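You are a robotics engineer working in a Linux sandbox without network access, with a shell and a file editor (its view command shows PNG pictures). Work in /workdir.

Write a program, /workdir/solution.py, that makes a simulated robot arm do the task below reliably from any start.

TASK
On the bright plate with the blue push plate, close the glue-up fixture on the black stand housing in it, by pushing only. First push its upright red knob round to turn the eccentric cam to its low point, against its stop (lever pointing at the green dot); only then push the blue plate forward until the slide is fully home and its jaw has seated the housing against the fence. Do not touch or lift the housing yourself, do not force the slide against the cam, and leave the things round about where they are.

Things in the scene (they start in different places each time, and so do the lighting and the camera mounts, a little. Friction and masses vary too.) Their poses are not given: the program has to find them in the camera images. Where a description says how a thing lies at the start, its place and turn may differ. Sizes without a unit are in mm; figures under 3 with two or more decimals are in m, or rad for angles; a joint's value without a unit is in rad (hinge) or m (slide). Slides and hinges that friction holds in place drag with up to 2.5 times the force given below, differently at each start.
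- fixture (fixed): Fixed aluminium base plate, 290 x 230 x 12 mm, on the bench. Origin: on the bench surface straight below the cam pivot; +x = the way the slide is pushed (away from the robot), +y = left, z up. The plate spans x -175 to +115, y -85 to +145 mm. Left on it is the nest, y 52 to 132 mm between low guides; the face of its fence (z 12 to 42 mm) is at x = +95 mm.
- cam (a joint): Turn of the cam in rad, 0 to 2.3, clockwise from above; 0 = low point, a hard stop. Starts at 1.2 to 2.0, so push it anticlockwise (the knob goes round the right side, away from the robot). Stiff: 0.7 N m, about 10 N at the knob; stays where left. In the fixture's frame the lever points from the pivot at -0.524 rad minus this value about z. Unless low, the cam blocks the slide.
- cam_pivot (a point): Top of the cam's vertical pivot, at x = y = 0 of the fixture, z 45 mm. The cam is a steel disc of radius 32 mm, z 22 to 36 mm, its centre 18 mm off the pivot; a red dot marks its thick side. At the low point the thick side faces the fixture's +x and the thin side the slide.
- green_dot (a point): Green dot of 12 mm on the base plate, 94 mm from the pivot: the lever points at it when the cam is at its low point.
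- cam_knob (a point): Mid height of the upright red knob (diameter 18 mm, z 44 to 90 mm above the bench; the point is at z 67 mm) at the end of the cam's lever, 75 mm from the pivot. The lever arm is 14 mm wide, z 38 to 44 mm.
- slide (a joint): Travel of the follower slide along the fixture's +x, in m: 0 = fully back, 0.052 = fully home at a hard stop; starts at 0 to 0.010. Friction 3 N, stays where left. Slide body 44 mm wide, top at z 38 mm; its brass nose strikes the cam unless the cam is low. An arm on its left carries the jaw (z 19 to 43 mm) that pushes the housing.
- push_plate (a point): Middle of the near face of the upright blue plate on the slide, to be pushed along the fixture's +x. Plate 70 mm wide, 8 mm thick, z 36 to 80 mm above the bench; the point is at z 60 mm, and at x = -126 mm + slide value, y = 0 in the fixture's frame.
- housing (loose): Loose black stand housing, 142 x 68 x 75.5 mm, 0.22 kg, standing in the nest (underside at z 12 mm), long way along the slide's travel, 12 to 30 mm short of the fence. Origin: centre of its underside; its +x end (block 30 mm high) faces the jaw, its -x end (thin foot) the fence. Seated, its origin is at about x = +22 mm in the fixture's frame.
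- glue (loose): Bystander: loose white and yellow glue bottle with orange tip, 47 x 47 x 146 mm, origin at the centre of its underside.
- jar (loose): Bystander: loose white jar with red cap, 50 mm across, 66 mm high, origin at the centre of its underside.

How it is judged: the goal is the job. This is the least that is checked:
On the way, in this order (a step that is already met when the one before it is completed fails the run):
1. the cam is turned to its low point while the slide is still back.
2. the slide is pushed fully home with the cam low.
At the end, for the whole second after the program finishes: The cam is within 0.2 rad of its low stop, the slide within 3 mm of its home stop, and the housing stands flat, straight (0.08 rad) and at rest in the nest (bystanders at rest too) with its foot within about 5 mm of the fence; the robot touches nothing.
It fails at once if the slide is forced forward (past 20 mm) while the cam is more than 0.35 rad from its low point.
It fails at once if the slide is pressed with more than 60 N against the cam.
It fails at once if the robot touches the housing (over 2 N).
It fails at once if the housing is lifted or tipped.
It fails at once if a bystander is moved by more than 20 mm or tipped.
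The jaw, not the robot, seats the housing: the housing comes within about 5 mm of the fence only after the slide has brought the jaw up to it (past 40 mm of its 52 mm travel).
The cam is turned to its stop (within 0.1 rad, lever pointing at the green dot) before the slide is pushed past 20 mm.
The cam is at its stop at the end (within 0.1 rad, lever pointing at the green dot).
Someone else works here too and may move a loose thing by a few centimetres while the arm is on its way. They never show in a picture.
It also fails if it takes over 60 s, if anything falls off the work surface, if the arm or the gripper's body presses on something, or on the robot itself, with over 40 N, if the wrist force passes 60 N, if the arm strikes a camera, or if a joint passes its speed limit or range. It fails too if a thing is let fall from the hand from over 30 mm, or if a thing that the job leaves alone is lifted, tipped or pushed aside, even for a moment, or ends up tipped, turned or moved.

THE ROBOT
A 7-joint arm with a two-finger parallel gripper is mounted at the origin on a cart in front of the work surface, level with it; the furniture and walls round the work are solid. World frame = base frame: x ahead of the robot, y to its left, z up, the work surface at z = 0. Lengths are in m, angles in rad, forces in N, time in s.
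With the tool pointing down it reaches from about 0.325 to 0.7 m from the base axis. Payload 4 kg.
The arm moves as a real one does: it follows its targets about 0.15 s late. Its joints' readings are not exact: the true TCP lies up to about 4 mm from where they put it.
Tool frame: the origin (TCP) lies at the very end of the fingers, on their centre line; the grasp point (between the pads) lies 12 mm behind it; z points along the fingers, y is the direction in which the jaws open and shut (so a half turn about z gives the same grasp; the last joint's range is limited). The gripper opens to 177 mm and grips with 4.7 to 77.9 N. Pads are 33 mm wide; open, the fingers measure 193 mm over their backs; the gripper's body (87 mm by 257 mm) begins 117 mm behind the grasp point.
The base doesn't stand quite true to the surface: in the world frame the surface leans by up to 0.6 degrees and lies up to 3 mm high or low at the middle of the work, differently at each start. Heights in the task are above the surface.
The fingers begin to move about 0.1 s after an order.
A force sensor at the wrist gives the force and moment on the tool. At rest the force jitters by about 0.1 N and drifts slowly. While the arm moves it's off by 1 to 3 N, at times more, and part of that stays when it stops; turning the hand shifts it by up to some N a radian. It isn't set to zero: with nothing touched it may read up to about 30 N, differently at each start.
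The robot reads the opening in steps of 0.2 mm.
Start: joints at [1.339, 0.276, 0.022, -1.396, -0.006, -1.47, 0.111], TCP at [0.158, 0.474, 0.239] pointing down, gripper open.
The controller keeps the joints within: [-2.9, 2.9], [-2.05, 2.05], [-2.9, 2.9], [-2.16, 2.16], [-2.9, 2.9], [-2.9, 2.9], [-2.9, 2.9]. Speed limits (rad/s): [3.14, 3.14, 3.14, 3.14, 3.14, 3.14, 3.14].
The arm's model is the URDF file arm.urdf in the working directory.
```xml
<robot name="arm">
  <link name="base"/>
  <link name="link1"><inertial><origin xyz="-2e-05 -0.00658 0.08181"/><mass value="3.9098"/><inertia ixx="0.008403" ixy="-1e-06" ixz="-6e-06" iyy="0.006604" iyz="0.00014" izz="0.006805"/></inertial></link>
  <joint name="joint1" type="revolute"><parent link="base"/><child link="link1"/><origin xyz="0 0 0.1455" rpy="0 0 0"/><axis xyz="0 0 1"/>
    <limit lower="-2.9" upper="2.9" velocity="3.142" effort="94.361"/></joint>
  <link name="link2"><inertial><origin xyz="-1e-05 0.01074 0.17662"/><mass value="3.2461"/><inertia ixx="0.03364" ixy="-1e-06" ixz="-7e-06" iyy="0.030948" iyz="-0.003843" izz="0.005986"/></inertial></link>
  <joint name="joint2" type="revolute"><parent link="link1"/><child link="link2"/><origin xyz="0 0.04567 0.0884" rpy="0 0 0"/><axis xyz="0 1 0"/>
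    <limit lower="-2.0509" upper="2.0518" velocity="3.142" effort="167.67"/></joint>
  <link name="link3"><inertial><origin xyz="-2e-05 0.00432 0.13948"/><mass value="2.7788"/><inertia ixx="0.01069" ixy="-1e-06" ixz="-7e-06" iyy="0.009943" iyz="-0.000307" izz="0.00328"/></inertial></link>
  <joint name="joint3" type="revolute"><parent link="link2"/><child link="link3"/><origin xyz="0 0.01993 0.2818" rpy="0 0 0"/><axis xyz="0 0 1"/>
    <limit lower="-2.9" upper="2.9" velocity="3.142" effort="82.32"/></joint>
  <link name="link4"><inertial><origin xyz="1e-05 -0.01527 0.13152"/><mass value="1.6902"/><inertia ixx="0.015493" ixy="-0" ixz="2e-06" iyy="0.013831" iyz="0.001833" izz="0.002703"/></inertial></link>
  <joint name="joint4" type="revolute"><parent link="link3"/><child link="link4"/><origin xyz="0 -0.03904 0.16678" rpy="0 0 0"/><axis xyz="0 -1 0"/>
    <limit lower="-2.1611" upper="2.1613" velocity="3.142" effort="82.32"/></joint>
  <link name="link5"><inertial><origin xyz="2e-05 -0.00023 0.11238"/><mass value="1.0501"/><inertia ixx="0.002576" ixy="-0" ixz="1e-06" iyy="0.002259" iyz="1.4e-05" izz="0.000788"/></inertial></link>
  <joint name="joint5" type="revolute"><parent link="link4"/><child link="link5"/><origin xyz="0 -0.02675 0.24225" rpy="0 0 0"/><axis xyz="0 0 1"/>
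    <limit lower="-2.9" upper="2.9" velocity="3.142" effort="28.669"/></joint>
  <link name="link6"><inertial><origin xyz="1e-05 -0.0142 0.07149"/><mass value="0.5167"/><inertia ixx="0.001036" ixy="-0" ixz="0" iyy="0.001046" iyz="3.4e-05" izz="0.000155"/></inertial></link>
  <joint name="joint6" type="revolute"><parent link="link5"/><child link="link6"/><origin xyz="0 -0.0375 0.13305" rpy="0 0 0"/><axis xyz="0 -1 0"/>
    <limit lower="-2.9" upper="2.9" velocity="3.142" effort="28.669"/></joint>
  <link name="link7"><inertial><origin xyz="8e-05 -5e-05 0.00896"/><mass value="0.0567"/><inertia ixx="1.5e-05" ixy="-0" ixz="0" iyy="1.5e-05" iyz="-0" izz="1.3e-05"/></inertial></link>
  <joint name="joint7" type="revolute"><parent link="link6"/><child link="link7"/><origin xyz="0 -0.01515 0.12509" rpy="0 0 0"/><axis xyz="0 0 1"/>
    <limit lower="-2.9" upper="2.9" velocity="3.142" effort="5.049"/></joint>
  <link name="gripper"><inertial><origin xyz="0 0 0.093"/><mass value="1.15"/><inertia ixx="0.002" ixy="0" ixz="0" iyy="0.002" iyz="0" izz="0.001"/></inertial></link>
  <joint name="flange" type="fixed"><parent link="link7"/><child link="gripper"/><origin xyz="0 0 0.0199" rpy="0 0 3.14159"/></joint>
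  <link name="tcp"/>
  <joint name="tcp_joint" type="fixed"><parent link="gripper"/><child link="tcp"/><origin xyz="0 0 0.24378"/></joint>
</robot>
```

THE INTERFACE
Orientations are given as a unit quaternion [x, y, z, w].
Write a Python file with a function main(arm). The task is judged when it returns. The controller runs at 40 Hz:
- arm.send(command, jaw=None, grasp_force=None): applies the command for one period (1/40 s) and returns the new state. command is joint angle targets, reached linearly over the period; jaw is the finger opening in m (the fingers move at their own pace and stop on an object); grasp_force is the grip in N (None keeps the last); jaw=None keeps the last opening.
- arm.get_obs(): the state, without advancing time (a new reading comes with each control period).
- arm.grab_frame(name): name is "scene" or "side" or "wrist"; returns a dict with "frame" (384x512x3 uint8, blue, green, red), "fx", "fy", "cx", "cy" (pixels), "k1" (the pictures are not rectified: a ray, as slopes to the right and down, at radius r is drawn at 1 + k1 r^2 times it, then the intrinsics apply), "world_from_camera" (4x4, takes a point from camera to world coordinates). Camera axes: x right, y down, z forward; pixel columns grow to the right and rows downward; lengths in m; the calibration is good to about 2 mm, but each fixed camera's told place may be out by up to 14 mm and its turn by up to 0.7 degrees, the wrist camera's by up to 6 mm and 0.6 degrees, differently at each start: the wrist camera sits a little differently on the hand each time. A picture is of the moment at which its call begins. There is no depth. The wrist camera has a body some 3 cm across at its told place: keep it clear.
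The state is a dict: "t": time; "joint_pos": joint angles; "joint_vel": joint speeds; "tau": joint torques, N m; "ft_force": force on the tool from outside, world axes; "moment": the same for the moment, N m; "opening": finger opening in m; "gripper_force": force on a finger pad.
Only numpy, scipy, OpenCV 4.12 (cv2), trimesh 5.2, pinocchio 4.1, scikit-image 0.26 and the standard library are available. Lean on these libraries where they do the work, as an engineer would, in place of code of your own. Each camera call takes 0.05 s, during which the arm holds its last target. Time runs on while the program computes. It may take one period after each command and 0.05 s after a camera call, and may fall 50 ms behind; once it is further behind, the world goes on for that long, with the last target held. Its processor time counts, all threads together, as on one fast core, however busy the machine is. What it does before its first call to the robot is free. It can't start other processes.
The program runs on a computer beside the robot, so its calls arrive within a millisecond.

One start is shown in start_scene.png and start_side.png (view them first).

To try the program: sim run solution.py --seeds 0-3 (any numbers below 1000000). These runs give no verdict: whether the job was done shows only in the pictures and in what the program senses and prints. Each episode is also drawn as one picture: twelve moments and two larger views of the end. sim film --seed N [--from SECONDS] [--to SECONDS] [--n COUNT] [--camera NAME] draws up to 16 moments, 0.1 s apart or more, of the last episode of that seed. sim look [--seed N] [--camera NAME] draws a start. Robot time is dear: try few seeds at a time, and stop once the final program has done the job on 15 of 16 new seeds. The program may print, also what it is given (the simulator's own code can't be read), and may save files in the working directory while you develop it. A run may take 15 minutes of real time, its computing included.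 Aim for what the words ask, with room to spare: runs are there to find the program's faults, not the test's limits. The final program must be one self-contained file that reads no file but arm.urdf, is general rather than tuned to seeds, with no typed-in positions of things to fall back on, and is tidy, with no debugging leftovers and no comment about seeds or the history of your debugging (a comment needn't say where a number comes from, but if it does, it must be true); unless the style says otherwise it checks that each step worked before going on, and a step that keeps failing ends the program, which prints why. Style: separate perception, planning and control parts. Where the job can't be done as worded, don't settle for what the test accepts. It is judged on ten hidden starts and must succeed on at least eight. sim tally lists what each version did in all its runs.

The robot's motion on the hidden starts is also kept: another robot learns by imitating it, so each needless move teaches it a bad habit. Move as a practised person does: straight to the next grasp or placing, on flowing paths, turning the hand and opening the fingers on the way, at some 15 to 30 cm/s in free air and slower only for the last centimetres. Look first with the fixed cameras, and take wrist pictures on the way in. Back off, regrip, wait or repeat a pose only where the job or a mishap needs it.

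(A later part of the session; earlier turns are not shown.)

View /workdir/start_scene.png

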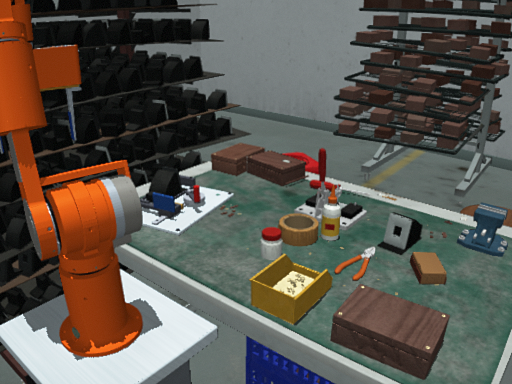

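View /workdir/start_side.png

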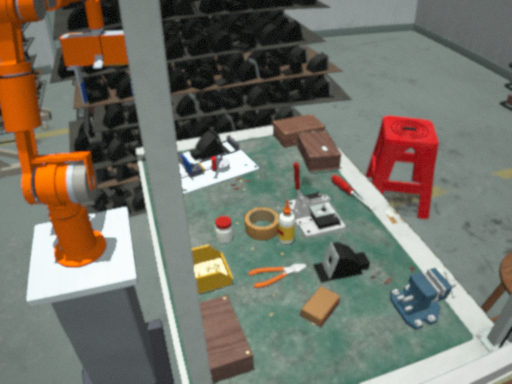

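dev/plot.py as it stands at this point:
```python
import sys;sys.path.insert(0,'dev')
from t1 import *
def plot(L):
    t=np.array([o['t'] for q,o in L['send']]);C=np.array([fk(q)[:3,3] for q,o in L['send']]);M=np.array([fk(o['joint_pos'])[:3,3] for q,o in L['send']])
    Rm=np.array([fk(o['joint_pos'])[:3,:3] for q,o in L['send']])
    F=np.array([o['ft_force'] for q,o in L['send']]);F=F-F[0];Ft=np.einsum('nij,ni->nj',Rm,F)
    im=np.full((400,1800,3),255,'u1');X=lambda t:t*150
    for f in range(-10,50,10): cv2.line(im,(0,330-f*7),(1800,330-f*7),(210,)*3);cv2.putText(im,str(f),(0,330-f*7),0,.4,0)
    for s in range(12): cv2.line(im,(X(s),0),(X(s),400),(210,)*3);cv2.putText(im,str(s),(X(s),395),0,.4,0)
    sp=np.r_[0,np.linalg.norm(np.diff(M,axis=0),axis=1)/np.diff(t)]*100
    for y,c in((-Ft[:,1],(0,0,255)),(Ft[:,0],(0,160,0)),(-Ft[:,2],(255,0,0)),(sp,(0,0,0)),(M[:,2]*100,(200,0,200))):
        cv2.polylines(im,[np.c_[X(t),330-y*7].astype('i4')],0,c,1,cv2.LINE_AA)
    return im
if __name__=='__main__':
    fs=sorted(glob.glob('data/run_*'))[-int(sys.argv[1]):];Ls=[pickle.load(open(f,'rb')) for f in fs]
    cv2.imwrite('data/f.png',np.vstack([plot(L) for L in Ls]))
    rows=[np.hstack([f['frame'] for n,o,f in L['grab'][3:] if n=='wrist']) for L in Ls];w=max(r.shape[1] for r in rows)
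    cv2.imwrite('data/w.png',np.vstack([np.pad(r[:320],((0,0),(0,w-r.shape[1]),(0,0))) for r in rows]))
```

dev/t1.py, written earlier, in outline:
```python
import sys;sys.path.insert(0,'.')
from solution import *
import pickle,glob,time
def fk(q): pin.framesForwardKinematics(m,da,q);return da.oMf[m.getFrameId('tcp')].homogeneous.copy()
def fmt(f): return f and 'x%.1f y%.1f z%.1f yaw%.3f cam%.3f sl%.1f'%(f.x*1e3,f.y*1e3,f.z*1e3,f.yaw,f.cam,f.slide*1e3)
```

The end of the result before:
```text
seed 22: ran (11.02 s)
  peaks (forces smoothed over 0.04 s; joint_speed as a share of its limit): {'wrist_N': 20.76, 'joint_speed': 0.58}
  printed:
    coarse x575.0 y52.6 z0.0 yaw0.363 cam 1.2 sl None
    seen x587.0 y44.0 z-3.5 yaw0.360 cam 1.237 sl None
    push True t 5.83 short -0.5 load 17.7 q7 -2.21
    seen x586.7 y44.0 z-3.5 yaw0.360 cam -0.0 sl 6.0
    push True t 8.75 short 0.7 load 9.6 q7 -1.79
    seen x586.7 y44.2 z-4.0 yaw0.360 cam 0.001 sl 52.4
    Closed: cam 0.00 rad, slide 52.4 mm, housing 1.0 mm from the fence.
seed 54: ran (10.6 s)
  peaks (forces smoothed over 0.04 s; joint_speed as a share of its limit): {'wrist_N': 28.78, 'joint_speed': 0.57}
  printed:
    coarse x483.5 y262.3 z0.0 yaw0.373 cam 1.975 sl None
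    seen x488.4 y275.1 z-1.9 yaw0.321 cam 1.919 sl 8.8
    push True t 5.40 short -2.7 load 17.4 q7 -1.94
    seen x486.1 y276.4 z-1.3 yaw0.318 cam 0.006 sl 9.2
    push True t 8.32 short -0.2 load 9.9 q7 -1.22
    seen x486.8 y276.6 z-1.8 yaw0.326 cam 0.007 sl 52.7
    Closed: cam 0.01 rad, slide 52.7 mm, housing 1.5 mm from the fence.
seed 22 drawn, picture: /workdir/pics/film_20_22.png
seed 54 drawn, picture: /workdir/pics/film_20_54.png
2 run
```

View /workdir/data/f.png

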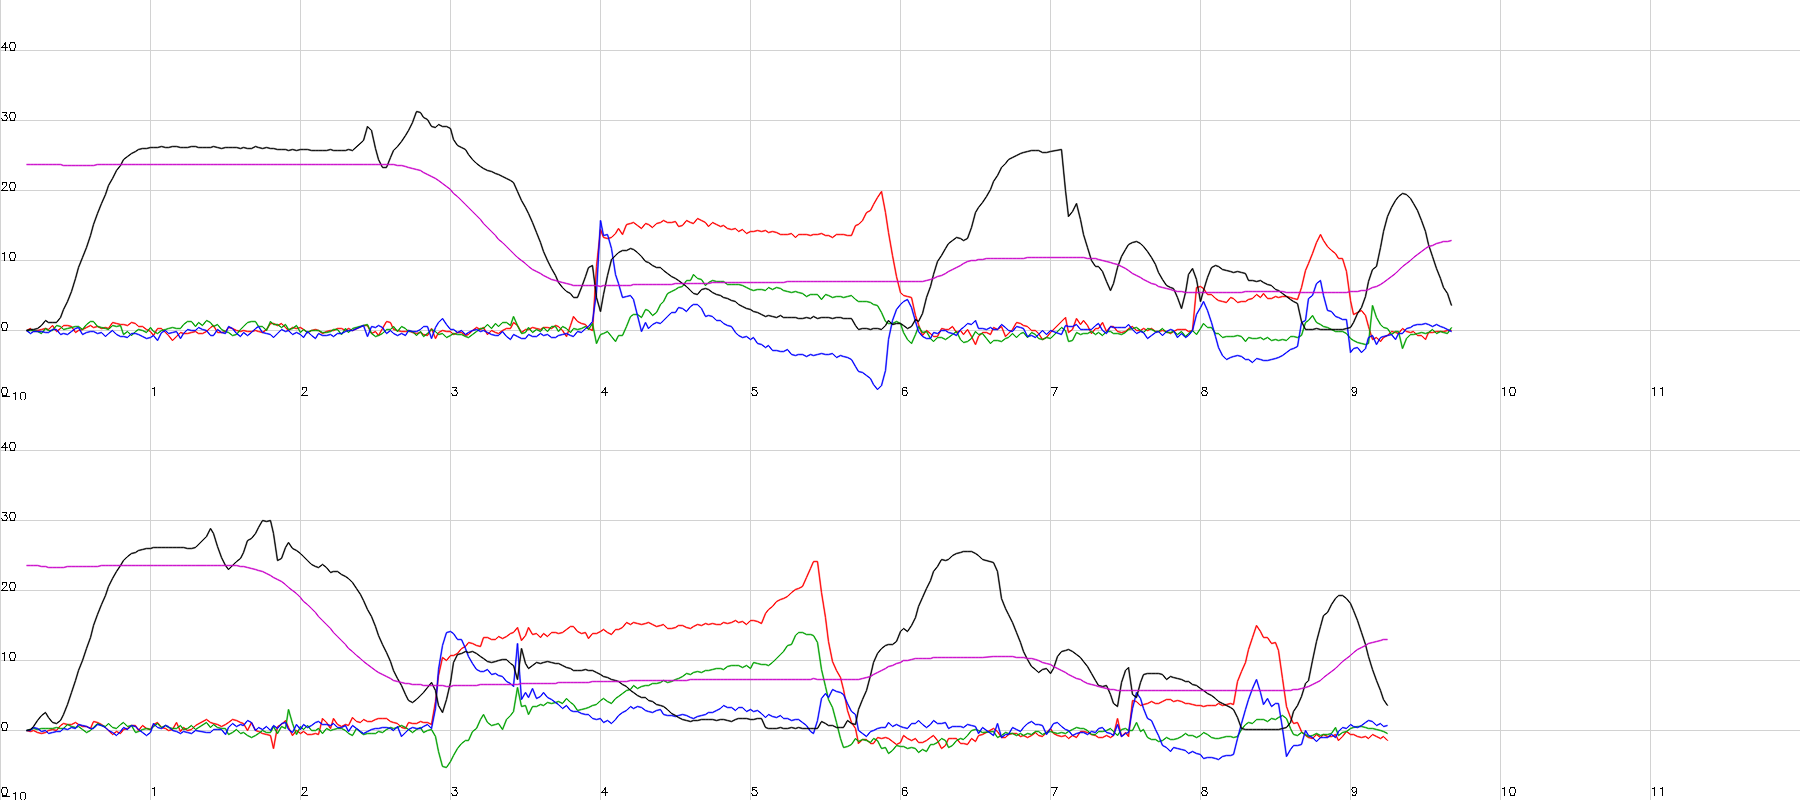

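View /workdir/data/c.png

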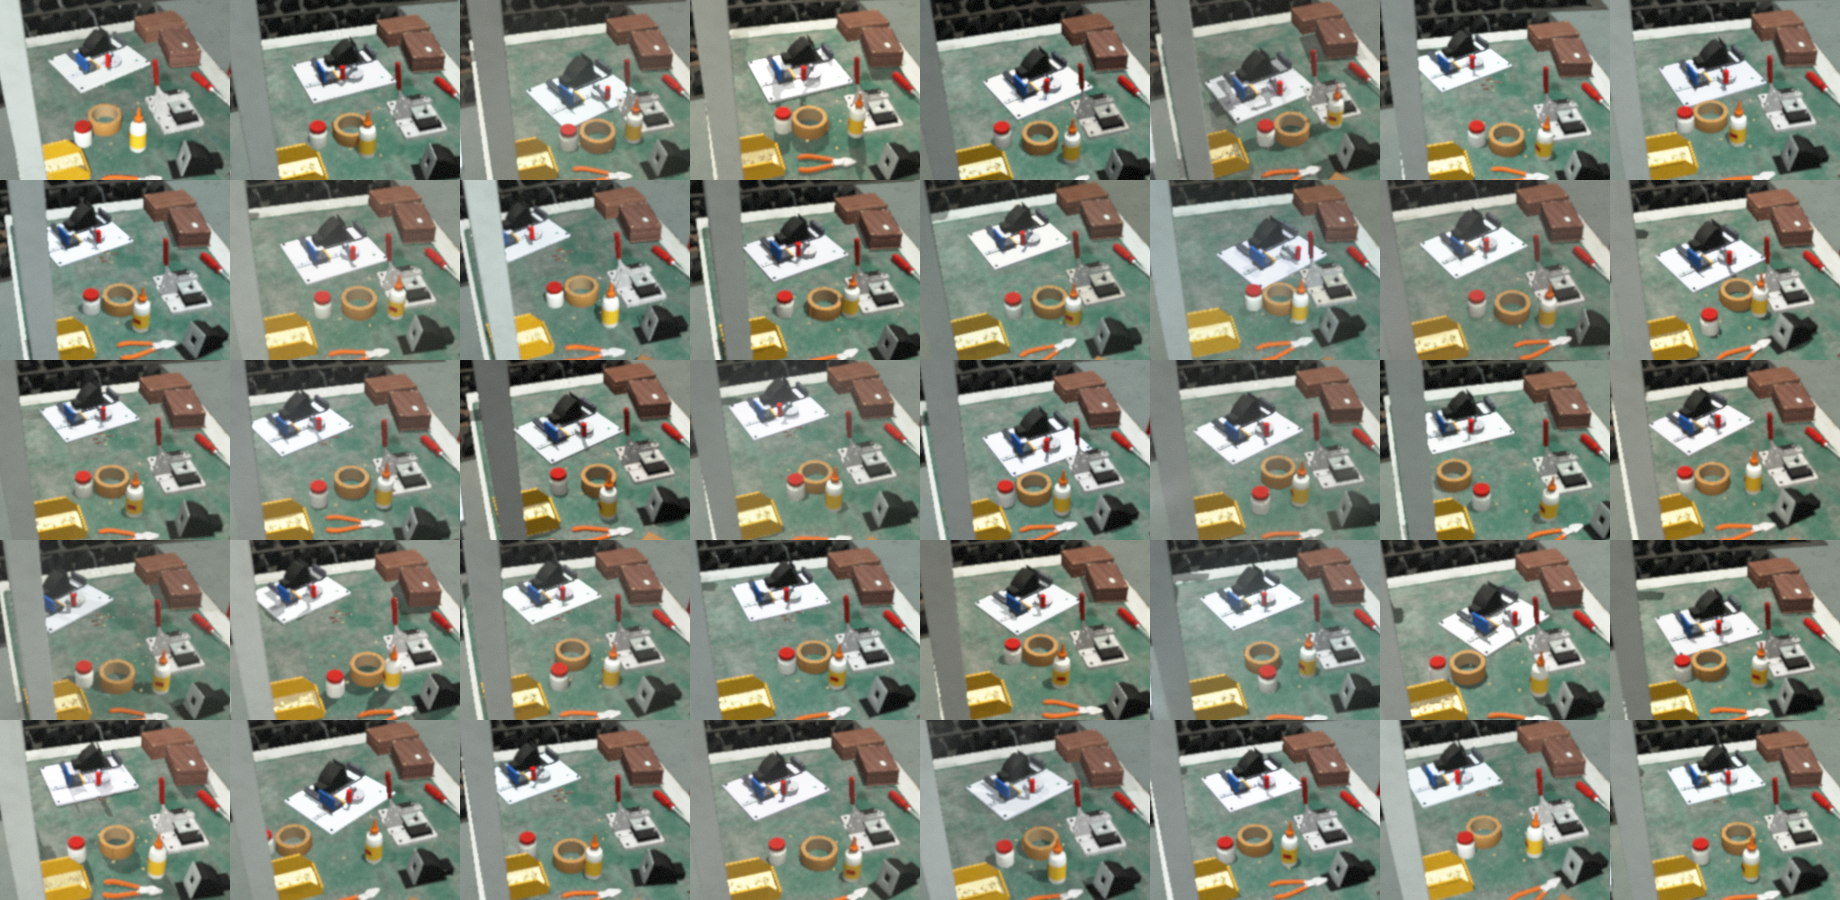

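```bash
cd /workdir; sim film --seed 54 --from 2.6 --to 5.8 --n 12 --camera wrist
cat > dev/fault.py <<'E'

_n={'look':0,CamStroke:0,SlideStroke:0}
_mf2=measure_fixture
def measure_fixture(v,g):
    _n['look']+=1
    return None if _n['look']==1 else _mf2(v,g)
_p2=Robot.push
def _push2(self,s):
    _n[type(s)]+=1
    if _n[type(s)]==1:
        cut=.02 if type(s) is CamStroke else .007
        class Cut:
            speed,most_drag,length=s.speed,s.most_drag,s.length-cut-.008
            pose=staticmethod(lambda l:s.pose(l+cut+.008));direction=staticmethod(lambda l:s.direction(l+cut+.008))
        return _p2(self,Cut)
    return _p2(self,s)
Robot.push=_push2
E
cat solution.py dev/tail.py dev/fault.py > dev/faulty.py; sim run dev/faulty.py --seeds 25
```

```text
picture: /workdir/pics/part_5_54.png
seed 25: ran (20.37 s)
  peaks (forces smoothed over 0.04 s; joint_speed as a share of its limit): {'wrist_N': 20.8, 'joint_speed': 0.64}
  printed:
    coarse x544.7 y35.9 z0.0 yaw0.222 cam 1.2 sl None
    seen x547.1 y36.6 z-1.2 yaw0.242 cam 1.274 sl 2.2
    push False t 7.85 short -5.4 load 10.2 q7 -1.75
    seen x547.6 y36.0 z-1.6 yaw0.244 cam 0.273 sl 2.5
    seen x547.3 y36.2 z-1.3 yaw0.242 cam 0.276 sl 1.8
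    push True t 12.32 short -1.1 load 16.6 q7 -2.09
    seen x547.6 y36.0 z-1.5 yaw0.243 cam -0.006 sl 3.2
    push False t 15.50 short -8.2 load 4.6 q7 -1.66
    seen x547.6 y36.2 z-2.0 yaw0.243 cam -0.001 sl 48.5
    seen x547.6 y36.3 z-2.0 yaw0.243 cam -0.001 sl 48.5
    push True t 18.10 short 0.2 load 15.1 q7 -1.65
    seen x547.6 y36.2 z-2.1 yaw0.243 cam -0.001 sl 53.9
    Closed: cam -0.00 rad, slide 53.9 mm, housing 2.0 mm from the fence.
seed 25 drawn, picture: /workdir/pics/film_21_25.png
1 run
```

View /workdir/pics/part_5_54.png

```bash
cd /workdir; sed -n '/- planning/,$p' solution.py; awk 'length>120' solution.py; python -m pyflakes solution.py 2>&1 | head
```

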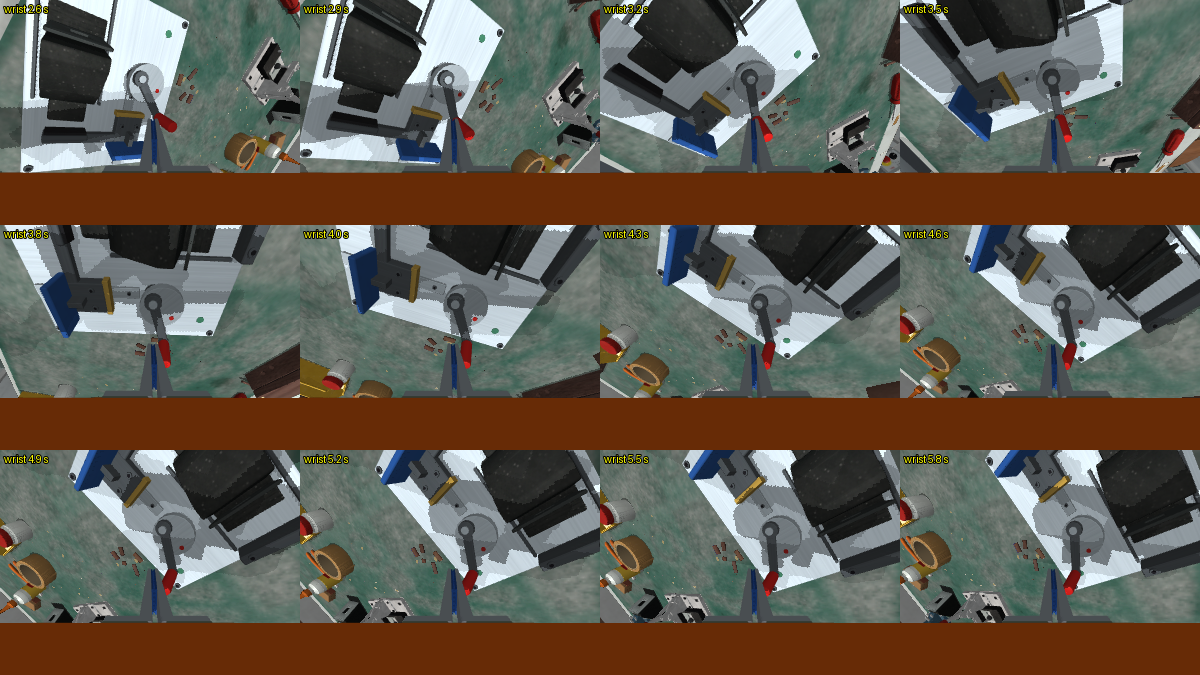

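```text
# ---------------------------------------------------------------- planning

LEVEL_SPEED, UPRIGHT_SPEED, TURN_SPEED = 0.26, 0.20, 1.0
CLEAR_Z = KNOB_Z[1] + 0.015  # fingertip height that passes over knob, push plate and housing
STAND_OFF = 0.012            # gap between the finger and the part at the start of a push
XY, Z, HEADING, LEAN = np.eye(4)[:, [0, 0, 1, 2, 3, 3]]  # masks of a pose's parts


def hand_pose(tip, heading, lean=(0, 0)):
    return np.r_[tip, heading, lean]


def backed_off(pose, back, up=0.0):
    """An upright pose behind and above the given one."""
    return hand_pose(pose[:3] + np.r_[-back * unit(pose[3]), up], pose[3])


class CamStroke:
    """The finger's path behind the knob; `left` is the arc length that remains to the stop."""
    speed, tip_z, most_drag = 0.10, 0.068, 25.0
    TRAIL = 0.3  # the hand's heading trails the knob's, which spares the last joint's range
    TILT = 0.5   # the hand leans in over the fixture, lifting its wide body over tall things beside it

    def __init__(self, fixture):
        self.fixture = fixture
        self.length = max(fixture.cam, 0) * LEVER + STAND_OFF

    def direction(self, left):
        return np.r_[unit(self.fixture.yaw + LEVER_LOW - left / LEVER + np.pi / 2), 0]

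    def pose(self, left):
        yaw, lever = self.fixture.yaw, LEVER_LOW - left / LEVER
        heading = lever + np.pi / 2 - self.TRAIL
        # Leaning, the finger's tip and its part level with the knob's top lie this far to either side.
        slant = (KNOB_Z[1] - self.tip_z) / 2 * np.tan(self.TILT)
        behind = KNOB_RADIUS + FINGER_THICK + slant * abs(np.sin(heading))
        tip = LEVER * unit(lever) - behind * unit(heading) - [0, slant]
        z = self.tip_z + FINGER_THICK * np.sin(heading) * np.sin(self.TILT)  # the finger's back stays level
        return hand_pose(self.fixture.to_world(np.r_[tip, z]), yaw + heading, -self.TILT * unit(yaw))


class SlideStroke:
    """The finger's path behind the push plate; `left` is the travel that remains to the stop."""
    speed, tip_z, most_drag = 0.07, 0.058, 11.0

    def __init__(self, fixture):
        self.fixture = fixture
        self.length = SLIDE_HOME - (fixture.slide or 0) + STAND_OFF

    def direction(self, left):
        return np.r_[unit(self.fixture.yaw), 0]

    def pose(self, left):
        tip = np.array([PLATE_X + SLIDE_HOME - FINGER_THICK - left, 0, self.tip_z])
        return hand_pose(self.fixture.to_world(tip), self.fixture.yaw)


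def ease(t, duration):
    """From 0 to 1 over the duration, the speed rising and falling smoothly."""
    if t > duration / 2:
        return 1 - ease(duration - t, duration)
    t, ramp = max(t, 0), min(duration / 2, 0.6)
    covered = (t - ramp / np.pi * np.sin(np.pi * t / ramp)) / 2 if t < ramp else t - ramp / 2
    return covered / (duration - ramp)


class Motion:
    """A start pose plus overlapping eased moves, whose sum is one flowing path."""

    def __init__(self, start):
        self.start, self.goal, self.end, self.moves = start, start, 0.0, []

    def move(self, axes, goal, begin, duration):
        change = axes * (goal - self.goal)
        self.moves.append((change, begin, duration))
        self.goal, self.end = self.goal + change, max(self.end, begin + duration)

    def pose(self, t):
        return self.start + sum(change * ease(t - begin, duration) for change, begin, duration in self.moves)


def plan_transit(start, goal, floor):
    """Go to above the goal, upright and clear of the fixture that stands at height `floor`.
    A hand that is down at a part first lets go of it and rises."""
    motion, begin = Motion(start), 0.0
    if start[2] < floor + CLEAR_Z - 0.01:
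        motion.move(XY, backed_off(start, 0.006), 0, 0.3)
        begin = 0.2
    top = max(start[2], goal[2], floor + CLEAR_Z)
    motion.move(Z, top, begin / 2, (top - start[2]) / UPRIGHT_SPEED + 0.35)
    motion.move(XY, goal, begin, np.hypot(*(goal - start)[:2]) / LEVEL_SPEED + 0.6)
    motion.move(HEADING, goal, begin, max(abs(goal - start)[3] / TURN_SPEED + 0.35, 0.7 * motion.end))
    motion.move(LEAN, 0, begin, motion.end - begin)
    return motion


def descent_timing(transit, goal, floor):
    """When to begin sinking to the goal, and for how long. The hand stays high until the fixture
    is well in view, and is over the goal before it is as low as the knob's top."""
    drop = transit.goal[2] - goal[2]
    duration = drop / UPRIGHT_SPEED + 0.5
    free_share = (transit.goal[2] - floor - KNOB_Z[1] - 0.005) / drop
    times = np.arange(0, duration, DT)
    free_time = np.interp(free_share, [ease(t, duration) for t in times], times)
    return max(transit.end - min(free_time + 0.1, 0.85), 0), duration


def plan_landing(transit, goal, floor, now):
    """Extend a transit under way so that it curves down onto a freshly measured goal."""
    shift = np.hypot(*(goal - transit.goal)[:2])
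    transit.move(XY + HEADING, goal, now, max(transit.end - now, 0.3 + shift / 0.1))
    begin, duration = descent_timing(transit, goal, floor)
    transit.move(Z, goal, max(begin, now), duration)
    transit.move(LEAN, goal, now, transit.end - now - 0.15)


def vantage(fixture):
    """A pose from which the wrist camera sees the whole fixture past the fingers."""
    return hand_pose(fixture.to_world(np.array([-0.04, -0.07, 0.22])), fixture.yaw)


# ---------------------------------------------------------------- control

class Robot:
    """Cartesian control of the arm, with the fingers shut."""
    # Most of the joints' give under load, in rad per N m; making up for all of it could run away.
    COMPLIANCE = 0.8e-3 * np.array([1.0, 0.3, 2.0, 1.25, 3.0, 2.5, 0.0])
    CREEP, ACCELERATION = 0.02, 0.25
    YIELD_RATE, MOST_YIELD = 0.001, 0.005  # giving way to vertical rubbing, m/s per N and m
    STOP_ZONE = 0.008  # how far from its expected place a hard stop is believed
    STOP_FORCE = 6.0   # rise over the running drag that marks a hard stop
    BUMP_FORCE, MOST_FORCE = 12.0, 48.0

    def __init__(self, arm):
        self.arm = arm
        self.model = pin.buildModelFromUrdf("arm.urdf")
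        self.data = self.model.createData()
        self.tcp = self.model.getFrameId("tcp")
        self.state = arm.get_obs()
        self.joints = np.array(self.state["joint_pos"])
        self.load = np.zeros(3)
        tool = self.tool()
        self.begin(Motion(hand_pose(tool[:3, 3], np.arctan2(tool[1, 1], tool[0, 1]))))

    def tool(self, joints=None):
        pin.framesForwardKinematics(self.model, self.data, self.state["joint_pos"] if joints is None else joints)
        return self.data.oMf[self.tcp].homogeneous

    def step(self, pose):
        """Command a hand pose, leaning into the present load. The upper arm does not swivel."""
        c, s = unit(pose[3])
        turn = pin.exp3(np.r_[pose[4:], 0]) @ np.array([[-s, c, 0], [c, s, 0], [0, 0, -1]])
        for _ in range(3):
            tool = self.tool(self.joints)
            error = np.r_[pose[:3] - tool[:3, 3], pin.log3(turn @ tool[:3, :3].T)]
            jacobian = pin.computeFrameJacobian(self.model, self.data, self.joints, self.tcp, pin.LOCAL_WORLD_ALIGNED)
            self.joints = self.joints + np.linalg.lstsq(jacobian * [1, 1, 0, 1, 1, 1, 1], error, rcond=None)[0]
        command = self.joints + self.COMPLIANCE * (self.load @ jacobian[:3])
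        if np.abs(error).max() > 0.001 or np.any(np.abs(command) > self.model.upperPositionLimit - 0.03):
            raise Failure(f"the hand pose {pose.round(3)} is out of reach")
        self.state = self.arm.send(command, jaw=0.0, grasp_force=60.0)

    def begin(self, motion):
        self.motion, self.clock = motion, 0.0

    def play(self, until=None):
        """Play the present motion in free air up to a time, or to its end."""
        while self.clock < (self.motion.end if until is None else until):
            self.clock += DT
            self.load = 0.7 * self.load
            self.step(self.motion.pose(self.clock))

    def wrist_shot(self):
        """A wrist picture in mid motion; the target leads by half of the hold that it causes."""
        self.step(self.motion.pose(self.clock + 2 * DT))
        self.clock += 3 * DT
        return self.arm.grab_frame("wrist")

    def push(self, stroke):
        """Flow from the present motion into the stroke and follow it until the force shows its
        hard stop. Returns whether it did; the hand is left where it got to."""
        zero = self.state["ft_force"]
        left, speed, lift, drags = stroke.length, 0.0, 0.0, []
        while True:
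            self.clock += DT
            if self.clock > self.motion.end - 0.25:
                braking = np.sqrt(self.CREEP ** 2 + self.ACCELERATION * max(left - 0.002, 0))
                speed = min(speed + self.ACCELERATION * DT, stroke.speed, braking)
                left -= speed * DT
            pose = stroke.pose(left) + lift * Z + self.motion.pose(self.clock) - self.motion.goal
            self.step(pose)

            tip, along = self.tool()[:3, 3], stroke.direction(left)
            force = self.state["ft_force"] - zero
            short = left + (pose[:3] - tip) @ along
            along = stroke.direction(short)
            drag = -force @ along
            if self.clock > self.motion.end:
                self.load = self.load + 0.4 * (max(drag, 0) * along - self.load)
                lift = np.clip(lift + self.YIELD_RATE * force[2] * DT, -self.MOST_YIELD, self.MOST_YIELD)
            if self.STOP_ZONE < short < stroke.length - STAND_OFF - 0.004:
                drags.append(drag)
            usual = np.median(drags[-12:]) if len(drags) >= 4 else stroke.most_drag

            stopped = abs(short) < self.STOP_ZONE and drag > usual + self.STOP_FORCE
            bumped = self.clock < self.motion.end and force[2] > self.BUMP_FORCE
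            jammed = drag > stroke.most_drag + 2 * self.STOP_FORCE or np.linalg.norm(force) > self.MOST_FORCE
            if stopped or bumped or jammed or short < -self.STOP_ZONE or left < -0.03:
                self.begin(Motion(np.r_[tip, pose[3:]]))
                return stopped


# ---------------------------------------------------------------- the job

class Job:
    TRIES = 3
    CAM_TOLERANCE, SLIDE_TOLERANCE, GAP_TOLERANCE = 0.07, 0.0025, 0.005

    def __init__(self, arm):
        self.robot = Robot(arm)
        views = [View(arm.grab_frame(name)) for name in ("scene", "side")]
        self.camera = WristCamera(arm.grab_frame("wrist"), self.robot.tool(), self.robot.state["opening"])
        self.fixture = locate_fixture(views)
        self.view = None

    def set_off(self, goal):
        self.robot.play()
        self.robot.begin(plan_transit(self.robot.motion.goal, goal, self.fixture.z))

    def look(self, *joints):
        """Measure the fixture in a wrist picture; returns whether it showed these joints."""
        self.view = self.camera.view(self.robot.wrist_shot())
        seen = measure_fixture(self.view, self.fixture)
        if seen is None or any(getattr(seen, joint) is None for joint in joints):
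            return False
        self.fixture = seen
        return True

    def look_from_above(self, *joints):
        self.set_off(vantage(self.fixture))
        self.robot.play(self.robot.motion.end + 0.2)
        if not self.look(*joints):
            raise Failure(f"the wrist camera cannot make out the fixture with its {' and '.join(joints)}")

    def entry(self, kind):
        stroke = kind(self.fixture)
        return stroke.pose(stroke.length)

    def head_for(self, kind):
        """Travel towards the start of a stroke, measuring the fixture just before sinking to it."""
        self.set_off(self.entry(kind))
        self.robot.play(descent_timing(self.robot.motion, self.entry(kind), self.fixture.z)[0] - 3 * DT)
        if not self.look("cam"):
            self.look_from_above("cam")
            self.set_off(self.entry(kind))

    def push(self, kind):
        plan_landing(self.robot.motion, self.entry(kind), self.fixture.z, self.robot.clock)
        return self.robot.push(kind(self.fixture))

    def turn_cam(self):
        """Push the knob to its stop; the result is checked on the way to the push plate."""
        for _ in range(self.TRIES):
            self.head_for(CamStroke)
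            stopped = self.push(CamStroke)
            self.head_for(SlideStroke)
            if stopped and self.fixture.cam < self.CAM_TOLERANCE:
                return
        raise Failure(f"the cam does not come up against its stop (it is at {self.fixture.cam:.2f} rad)")

    def close_slide(self):
        for attempt in range(self.TRIES):
            if attempt:
                self.head_for(SlideStroke)
            stopped = self.push(SlideStroke)
            self.set_off(backed_off(self.robot.motion.goal, 0.02, up=0.075))
            self.robot.play()
            if not self.look("cam", "slide"):
                self.look_from_above("cam", "slide")
            if self.fixture.cam > self.CAM_TOLERANCE:
                raise Failure(f"the cam is off its stop (at {self.fixture.cam:.2f} rad)")
            if stopped and self.fixture.slide > SLIDE_HOME - self.SLIDE_TOLERANCE:
                return
        raise Failure(f"the slide does not go home (it is at {1000 * self.fixture.slide:.0f} mm)")

    def check_housing(self):
        gap = measure_gap(self.view, self.fixture)
        if gap is None:
            raise Failure("the slide is home but the housing cannot be made out in the nest")
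        if gap > self.GAP_TOLERANCE:
            raise Failure(f"the slide is home but the housing is {1000 * gap:.0f} mm short of the fence")
        print(f"Closed: cam {self.fixture.cam:.2f} rad, slide {1000 * self.fixture.slide:.1f} mm, "
              f"housing {1000 * gap:.1f} mm from the fence.")


def main(arm):
    try:
        job = Job(arm)
        job.turn_cam()
        job.close_slide()
        job.check_housing()
    except Failure as failure:
        print(f"Stopped: {failure}.")
```

```bash
cd /workdir; sim run solution.py --seeds 1000-1007
```

```text
seed 1000: ran (10.82 s)
  peaks (forces smoothed over 0.04 s; joint_speed as a share of its limit): {'wrist_N': 27.66, 'joint_speed': 0.55}
  printed:
    Closed: cam -0.00 rad, slide 51.8 mm, housing 2.0 mm from the fence.
seed 1001: ran (10.55 s)
  peaks (forces smoothed over 0.04 s; joint_speed as a share of its limit): {'wrist_N': 23.06, 'joint_speed': 0.58}
  printed:
    Closed: cam -0.00 rad, slide 52.7 mm, housing 2.0 mm from the fence.
seed 1002: ran (15.97 s)
  peaks (forces smoothed over 0.04 s; joint_speed as a share of its limit): {'wrist_N': 33.88, 'joint_speed': 0.62}
  printed:
    Closed: cam -0.01 rad, slide 52.8 mm, housing 2.0 mm from the fence.
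seed 1003: ran (11.47 s)
  peaks (forces smoothed over 0.04 s; joint_speed as a share of its limit): {'wrist_N': 23.36, 'joint_speed': 0.61}
  printed:
    Closed: cam 0.00 rad, slide 53.0 mm, housing 1.5 mm from the fence.
seed 1004: ran (11.02 s)
  peaks (forces smoothed over 0.04 s; joint_speed as a share of its limit): {'wrist_N': 21.18, 'joint_speed': 0.6}
  printed:
    Closed: cam 0.01 rad, slide 51.7 mm, housing 2.0 mm from the fence.
seed 1005: ran (11.45 s)
  peaks (forces smoothed over 0.04 s; joint_speed as a share of its limit): {'wrist_N': 22.84, 'joint_speed': 0.58}
  printed:
    Closed: cam 0.01 rad, slide 52.3 mm, housing 2.0 mm from the fence.
seed 1006: ran (10.8 s)
  peaks (forces smoothed over 0.04 s; joint_speed as a share of its limit): {'wrist_N': 26.14, 'joint_speed': 0.56}
  printed:
    Closed: cam 0.01 rad, slide 51.9 mm, housing 2.5 mm from the fence.
seed 1007: ran (11.1 s)
  peaks (forces smoothed over 0.04 s; joint_speed as a share of its limit): {'wrist_N': 23.19, 'joint_speed': 0.61}
  printed:
    Closed: cam 0.00 rad, slide 52.3 mm, housing 2.0 mm from the fence.
seed 1000 drawn, picture: /workdir/pics/film_29_1000.png
seed 1001 drawn, picture: /workdir/pics/film_29_1001.png
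seed 1002 drawn, picture: /workdir/pics/film_29_1002.png
seed 1003 drawn, picture: /workdir/pics/film_29_1003.png
seed 1004 drawn, picture: /workdir/pics/film_29_1004.png
seed 1005 drawn, picture: /workdir/pics/film_29_1005.png
seed 1006 drawn, picture: /workdir/pics/film_29_1006.png
seed 1007 drawn, picture: /workdir/pics/film_29_1007.png
8 run
```

```bash
cd /workdir; cat solution.py dev/tail.py > dev/logged.py; sim run dev/logged.py --seeds 1002; python dev/plot.py 1; sim film --seed 1002 --from 2.6 --to 6.0 --n 16 --camera wrist
```

View /workdir/data/f.png

View /workdir/data/w.png

```text
seed 1002: ran (15.97 s)
  peaks (forces smoothed over 0.04 s; joint_speed as a share of its limit): {'wrist_N': 33.97, 'joint_speed': 0.62}
  printed:
    coarse x567.5 y84.5 z0.0 yaw0.297 cam 1.904 sl None
    seen x573.5 y82.0 z-1.0 yaw0.247 cam 1.844 sl 4.4
    push False t 6.12 short -4.8 load 8.1 q7 -2.15
    seen x572.8 y84.0 z-0.2 yaw0.235 cam -0.011 sl 4.1
    seen x577.1 y85.4 z1.2 yaw0.258 cam 0.002 sl 4.0
    push True t 10.45 short 0.4 load 29.6 q7 -2.13
    seen x572.8 y84.1 z-0.1 yaw0.235 cam -0.012 sl 3.8
    push True t 13.70 short -1.0 load 12.3 q7 -1.56
    seen x574.4 y83.7 z-1.5 yaw0.249 cam -0.014 sl 52.8
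    Closed: cam -0.01 rad, slide 52.8 mm, housing 2.5 mm from the fence.
seed 1002 drawn, picture: /workdir/pics/film_30_1002.png
1 run
picture: /workdir/pics/part_6_1002.png
```

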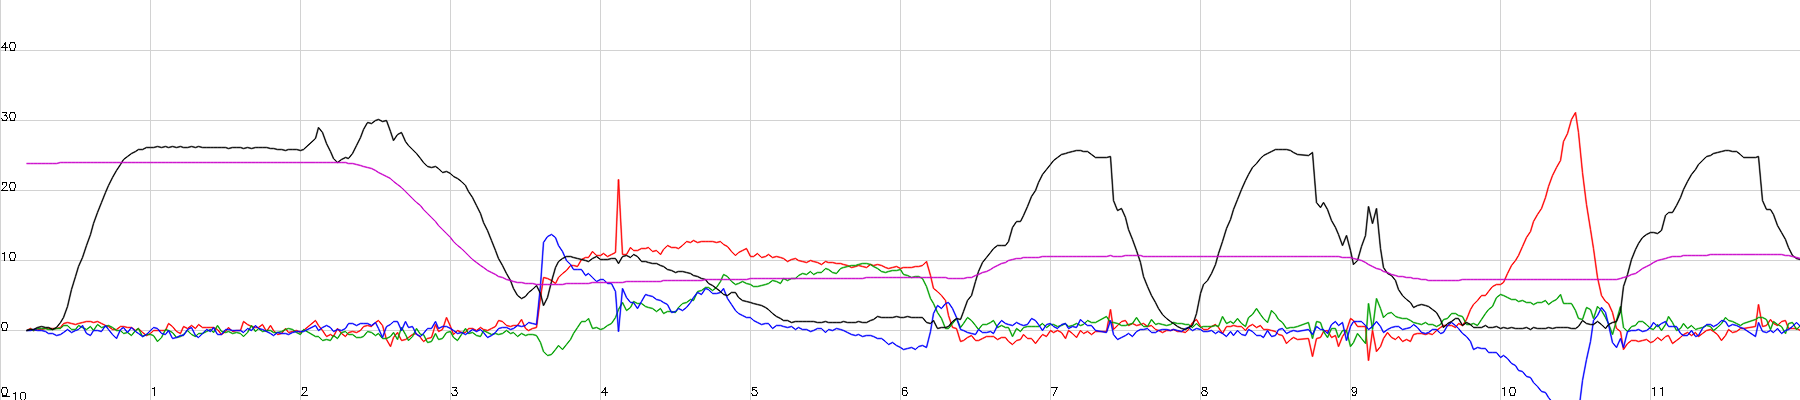

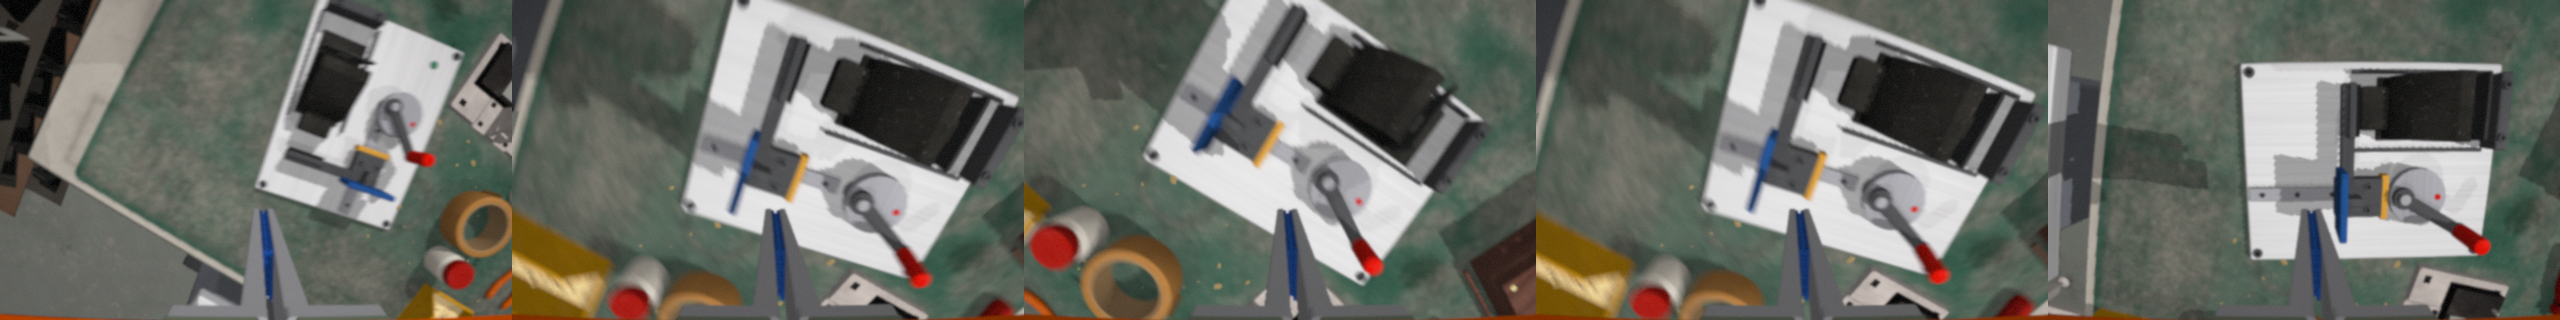

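```bash
cd /workdir; cat > dev/t6.py <<'E'
import sys;sys.path.insert(0,'dev')
from t1 import *
np.set_printoptions(precision=1,suppress=True,linewidth=220)
L=pickle.load(open(sorted(glob.glob('data/run_*'))[int(sys.argv[1])],'rb'));G=L['grab'];W=WristCamera(G[2][2],fk(G[2][1]['joint_pos']),G[2][1]['opening']);g=locate_fixture([View(G[0][2]),View(G[1][2])]);g=measure_fixture(W.view(G[3][2]),g)
s=CamStroke(g);ls=np.arange(-.06,.18,.0002);P=np.array([s.pose(l) for l in ls]);F0=[o['ft_force'] for q,o in L['send'] if o['t']>G[3][1]['t']][0]
for q,o in L['send'][::4]:
    if float(sys.argv[2])<o['t']<float(sys.argv[3]):
        M=fk(o['joint_pos']);C=fk(q);i=np.linalg.norm(P[:,:2]-M[:2,3],axis=1).argmin();j=np.linalg.norm(P[:,:2]-C[:2,3],axis=1).argmin();d=s.direction(ls[i]);r=np.cross(d,[0,0,1]);F=o['ft_force']-F0
        print('%.2f meas %.1f cmd %.1f  radial %.1f z %.1f'%(o['t'],ls[i]*1e3,ls[j]*1e3,(M[:3,3]-P[i,:3])@r*1e3,(M[2,3]-P[i,2])*1e3),'F',np.array([-F@d,F@r,F[2]]),'dq',(o['joint_pos']-q)*1e3,'tau',o['tau'])
E
python dev/t6.py -1 3.4 6.3;  python dev/t6.py -3 4.2 6
```

```text
3.42 meas 147.6 cmd 141.6  radial -0.7 z 5.9 F [-0.8 -0.3 -0.7] dq [  8.9 -11.7   0.9   2.6   9.  -11.8  84.2] tau [ -2.2 -20.7  -1.9   6.9  -2.5   0.   -0.2]
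3.52 meas 144.0 cmd 133.4  radial -1.2 z 2.8 F [-1.1 -0.1  0.4] dq [ 18.7  -9.4   1.4  -6.1   7.2  -7.  143.2] tau [ -2.7 -19.7  -2.1   8.1  -2.4  -0.   -0.2]
3.62 meas 139.2 cmd 122.2  radial -0.3 z 1.1 F [10.3 -2.9  7.8] dq [ 26.2 -12.5   3.2 -18.5  10.2  -5.2 187.8] tau [ -7.8 -16.9  -3.6  11.7  -3.7   0.5  -0.2]
3.73 meas 131.6 cmd 108.6  radial -0.8 z 1.5 F [ 9.5 -3.7  7.6] dq [ 30.1 -15.9   6.5 -29.5  14.8  -5.  204. ] tau [ -7.5 -16.5  -5.8  12.3  -4.7   0.7  -0.2]
3.83 meas 121.0 cmd 98.4  radial -1.7 z 2.1 F [ 9.2 -4.5  3.9] dq [ 27.5 -19.    5.6 -36.9  12.2  -1.9 210.2] tau [ -6.8 -18.4  -7.3  13.7  -5.4   0.7  -0.1]
3.92 meas 111.0 cmd 88.6  radial -2.3 z 2.6 F [ 9.2 -6.4  2.7] dq [ 24.  -22.1   4.2 -43.   10.1   0.5 211.1] tau [ -6.9 -19.5  -6.6  14.6  -5.9  -0.1  -0.1]
4.03 meas 100.6 cmd 78.2  radial -3.0 z 2.8 F [ 9.8 -5.1  2.7] dq [ 20.2 -24.9   2.7 -49.1   8.1   4.1 210.5] tau [ -6.1 -20.2  -5.3  15.8  -5.8  -0.1  -0.1]
4.12 meas 90.4 cmd 68.0  radial -3.3 z 3.1 F [18.2 -6.2 -6.4] dq [ 16.1 -27.1   1.4 -54.3   5.1   6.6 210.7] tau [ -5.6 -21.2  -3.7  16.6  -5.4   1.   -0.1]
4.22 meas 79.6 cmd 57.2  radial -3.4 z 3.1 F [ 8.5 -7.  -0.7] dq [ 11.8 -28.7   0.1 -58.5   1.5   9.  206.7] tau [ -5.  -23.3  -2.6  18.2  -4.3   0.6  -0.1]
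4.33 meas 69.6 cmd 45.8  radial -3.6 z 3.3 F [ 9.1 -6.8  1.2] dq [  7.4 -29.3  -0.6 -60.   -1.4  10.5 204.2] tau [ -4.3 -23.1  -1.8  18.5  -3.9   1.2  -0.1]
4.42 meas 60.0 cmd 35.6  radial -3.4 z 3.3 F [ 9.  -5.6  1.5] dq [  2.9 -27.3  -1.5 -57.4  -3.1  10.4 205.1] tau [ -2.8 -23.9  -0.7  18.8  -3.5   1.6  -0.2]
4.53 meas 50.8 cmd 24.4  radial -3.3 z 3.4 F [ 9.1 -5.9  1.1] dq [ -1.1 -26.2  -2.7 -56.5  -4.3   9.6 206.7] tau [ -1.5 -24.3   0.2  19.2  -3.1   2.   -0.2]
4.62 meas 41.0 cmd 15.2  radial -3.0 z 3.4 F [ 9.5 -7.8  2.8] dq [ -5.4 -24.1  -2.8 -52.3  -4.5   8.4 189.3] tau [  2.2 -24.3   0.2  19.1  -3.1   2.3  -0.2]
4.72 meas 32.6 cmd 8.0  radial -2.8 z 3.5 F [ 8.6 -9.8  3.8] dq [ -8.5 -21.1  -2.2 -46.4  -4.3   7.  165.5] tau [  2.2 -24.5   0.4  19.1  -3.    2.6  -0.2]
4.83 meas 25.8 cmd 2.0  radial -2.6 z 3.6 F [  7.8 -11.1   3.8] dq [-10.8 -17.9  -2.1 -40.6  -3.6   4.2 139.7] tau [  2.2 -24.7   0.5  19.3  -3.    2.8  -0.2]
4.92 meas 20.0 cmd -2.2  radial -2.5 z 3.8 F [ 8.1 -8.2  1.5] dq [-11.1 -14.7  -1.9 -34.5  -3.6   1.7 113.7] tau [  3.6 -25.6   0.6  19.6  -2.6   2.8  -0.2]
5.03 meas 15.2 cmd -6.2  radial -2.5 z 4.0 F [ 8.  -7.4  1.1] dq [-11.3 -11.6  -2.5 -28.9  -3.5  -2.   87.5] tau [  4.5 -26.2   0.7  19.7  -2.3   2.7  -0.2]
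5.12 meas 11.4 cmd -8.6  radial -2.4 z 4.1 F [ 8.5 -7.7  0.9] dq [-10.8  -8.7  -2.7 -23.   -3.1  -5.   62.1] tau [  4.9 -26.6   1.   19.7  -2.1   2.6  -0.2]
5.22 meas 9.2 cmd -10.8  radial -2.3 z 4.2 F [ 8.1 -8.   0.4] dq [-10.5  -7.2  -4.  -20.2  -2.4  -6.7  48.9] tau [  5.  -26.7   1.1  19.9  -2.2   2.7  -0.2]
5.33 meas 7.8 cmd -12.6  radial -2.3 z 4.3 F [ 7.9 -8.2  0.2] dq [-10.4  -6.7  -5.  -19.4  -2.   -7.4  44.4] tau [  5.1 -26.8   1.1  20.1  -2.2   2.7  -0.2]
5.42 meas 6.6 cmd -14.4  radial -2.1 z 4.4 F [ 8.  -8.1 -0.1] dq [-10.4  -6.6  -5.8 -19.1  -1.8  -7.7  42. ] tau [  5.1 -27.    1.   20.2  -2.2   2.8  -0.2]
5.53 meas 5.2 cmd -16.2  radial -2.1 z 4.5 F [ 7.8 -8.7 -0. ] dq [-10.5  -6.4  -6.6 -19.1  -1.7  -7.8  40. ] tau [  5.2 -27.1   0.9  20.3  -2.3   2.8  -0.1]
5.62 meas 4.0 cmd -18.0  radial -2.0 z 4.6 F [ 7.8 -8.8 -0.2] dq [-10.7  -6.3  -7.5 -19.   -1.6  -7.9  37. ] tau [  5.2 -27.3   0.8  20.4  -2.3   2.8  -0.2]
5.72 meas 2.6 cmd -19.8  radial -2.0 z 4.7 F [ 7.9 -9.  -0.6] dq [-10.8  -6.2  -8.5 -19.   -1.6  -8.   32.2] tau [  5.3 -27.5   0.6  20.5  -2.3   2.8  -0.1]
5.83 meas 1.2 cmd -22.2  radial -1.9 z 4.8 F [ 8.2 -8.6 -0.6] dq [-11.2  -6.   -9.3 -19.1  -1.9  -8.2  32.1] tau [  5.8 -27.7   0.6  20.5  -2.2   2.8  -0.1]
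5.92 meas -0.8 cmd -24.4  radial -1.9 z 4.9 F [ 8.3 -7.7 -1.4] dq [-11.6  -5.9  -9.6 -18.8  -2.5  -8.1  32. ] tau [  6.  -27.8   0.9  20.4  -2.    2.7  -0.1]
6.03 meas -2.8 cmd -26.6  radial -1.8 z 4.9 F [ 8.8 -7.1 -1.7] dq [-11.9  -5.8  -9.8 -18.5  -3.   -7.9  31.9] tau [  6.4 -27.9   1.1  20.3  -1.8   2.6  -0.1]
6.12 meas -5.0 cmd -29.0  radial -1.9 z 4.9 F [ 8.8 -7.1 -1.1] dq [-12.4  -5.8 -10.2 -18.1  -3.5  -7.8  31.8] tau [  6.7 -28.    1.4  20.1  -1.7   2.6  -0.2]
6.22 meas -5.2 cmd -6.0  radial -1.8 z 4.7 F [ 4.3 -3.6  2.9] dq [  3.3  15.8  -4.2  25.5   4.5 -25.7  17.1] tau [ -0.2 -44.1  -0.9   9.2  -2.3   3.   -0.2]
4.22 meas 20.8 cmd -2.6  radial -5.5 z 2.3 F [ 13.7 -10.3   4.3] dq [ -2.  -16.5  -2.3 -42.4   1.1  -0.1 124.1] tau [  1.3 -26.3  -0.4  20.7  -4.    3.4  -0.2]
4.33 meas 15.2 cmd -7.0  radial -5.6 z 2.5 F [ 13.8 -10.2   4.5] dq [ -3.3 -13.2  -2.3 -36.2   1.   -3.1  97.8] tau [  1.7 -26.5   0.   20.9  -3.7   3.6  -0.2]
4.42 meas 10.8 cmd -9.6  radial -5.8 z 2.8 F [ 13.5 -10.8   4.3] dq [ -3.5  -9.8  -2.4 -29.9   1.   -6.1  71.4] tau [  2.2 -27.    0.4  21.1  -3.5   3.7  -0.2]
4.53 meas 8.0 cmd -11.6  radial -5.8 z 2.9 F [ 13.3 -11.    4.5] dq [ -4.3  -7.7  -2.3 -25.5   1.6  -8.7  53.1] tau [  2.1 -27.1   0.3  21.3  -3.6   3.8  -0.2]
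4.62 meas 6.4 cmd -13.8  radial -5.8 z 3.0 F [ 13.2 -11.6   3.9] dq [ -5.5  -7.3  -2.2 -23.9   2.3 -10.6  46.5] tau [  2.1 -26.9   0.4  21.5  -3.7   4.   -0.2]
4.72 meas 4.6 cmd -16.0  radial -5.9 z 3.1 F [ 13.1 -12.2   4.9] dq [ -6.2  -7.2  -2.3 -23.5   2.3 -11.5  44.5] tau [  2.2 -26.8   0.5  21.5  -3.6   4.1  -0.2]
4.83 meas 2.8 cmd -17.8  radial -5.9 z 3.2 F [ 12.9 -12.5   6. ] dq [ -6.7  -7.2  -2.1 -23.2   2.3 -11.8  43.8] tau [  2.1 -26.7   0.5  21.5  -3.6   4.2  -0.2]
4.92 meas 1.0 cmd -20.0  radial -6.0 z 3.3 F [ 13.  -13.    5.9] dq [ -7.2  -7.3  -2.3 -23.3   2.  -12.4  43.6] tau [  2.3 -26.7   0.5  21.6  -3.4   4.3  -0.2]
5.03 meas -0.8 cmd -22.0  radial -6.0 z 3.4 F [ 13.3 -13.3   5.6] dq [ -7.4  -7.3  -2.5 -23.2   1.6 -12.7  43.4] tau [  2.6 -26.6   0.6  21.6  -3.3   4.4  -0.2]
5.12 meas -1.8 cmd -24.8  radial -6.0 z 3.5 F [ 15.1 -13.1   6.2] dq [ -8.3  -7.3  -3.1 -23.9   0.8 -14.5  43.5] tau [  4.1 -27.    0.8  22.5  -3.1   5.1  -0.2]
5.22 meas -1.6 cmd -29.0  radial -5.9 z 3.7 F [ 16.8 -14.8   6. ] dq [ -9.4  -7.1  -6.6 -25.5   1.1 -17.6  43.4] tau [  4.  -27.    1.8  23.6  -3.4   5.8  -0.2]
5.33 meas -1.4 cmd -32.6  radial -5.8 z 3.9 F [ 18.2 -17.2   6. ] dq [ -9.7  -6.9 -11.  -26.8   2.4 -19.8  43.3] tau [  4.1 -27.6   2.1  25.   -3.9   6.5  -0.2]
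5.42 meas -1.4 cmd -15.2  radial -5.8 z 4.1 F [ 22.8 -16.7   6.3] dq [ -7.2  26.  -10.   39.6   6.1 -50.8  22.5] tau [  6.5 -27.9   3.7  26.6  -3.5   7.7  -0.3]
5.53 meas -0.4 cmd -2.0  radial -5.8 z 4.1 F [11.1 -6.6  8.5] dq [ -1.2  21.6  -2.4  35.7   6.3 -36.4   7.8] tau [  0.2 -39.6  -1.4  10.9  -3.1   5.9  -0.2]
5.62 meas -0.0 cmd 4.4  radial -5.9 z 3.9 F [4.9 0.9 7.8] dq [  1.1  16.8   4.   21.4  -0.3 -15.6   7.3] tau [ -0.9 -38.8  -2.1   7.4  -1.1   2.2  -0.2]
5.72 meas 1.2 cmd 6.2  radial -5.6 z 4.0 F [0.1 2.2 0. ] dq [ 0.2 20.8  3.9  2.4 -4.7 12.5  7.1] tau [ -2.1 -44.8  -5.3   7.9  -1.8  -0.2  -0.1]
5.83 meas 3.0 cmd 10.0  radial -5.2 z 10.6 F [ 0.   1.7 -0.1] dq [  0.1  33.2   2.8   3.3 -16.7  19.8 -13.1] tau [ -2.  -45.5  -5.3   7.9  -1.   -1.9  -0.1]
5.92 meas 6.8 cmd 20.0  radial -8.2 z 21.7 F [0.1 3.5 1.8] dq [  1.8  47.4   1.6  29.8 -31.6  -2.2 -57.5] tau [ -2.2 -43.9  -5.1   6.7  -0.9  -1.8   0.2]
```

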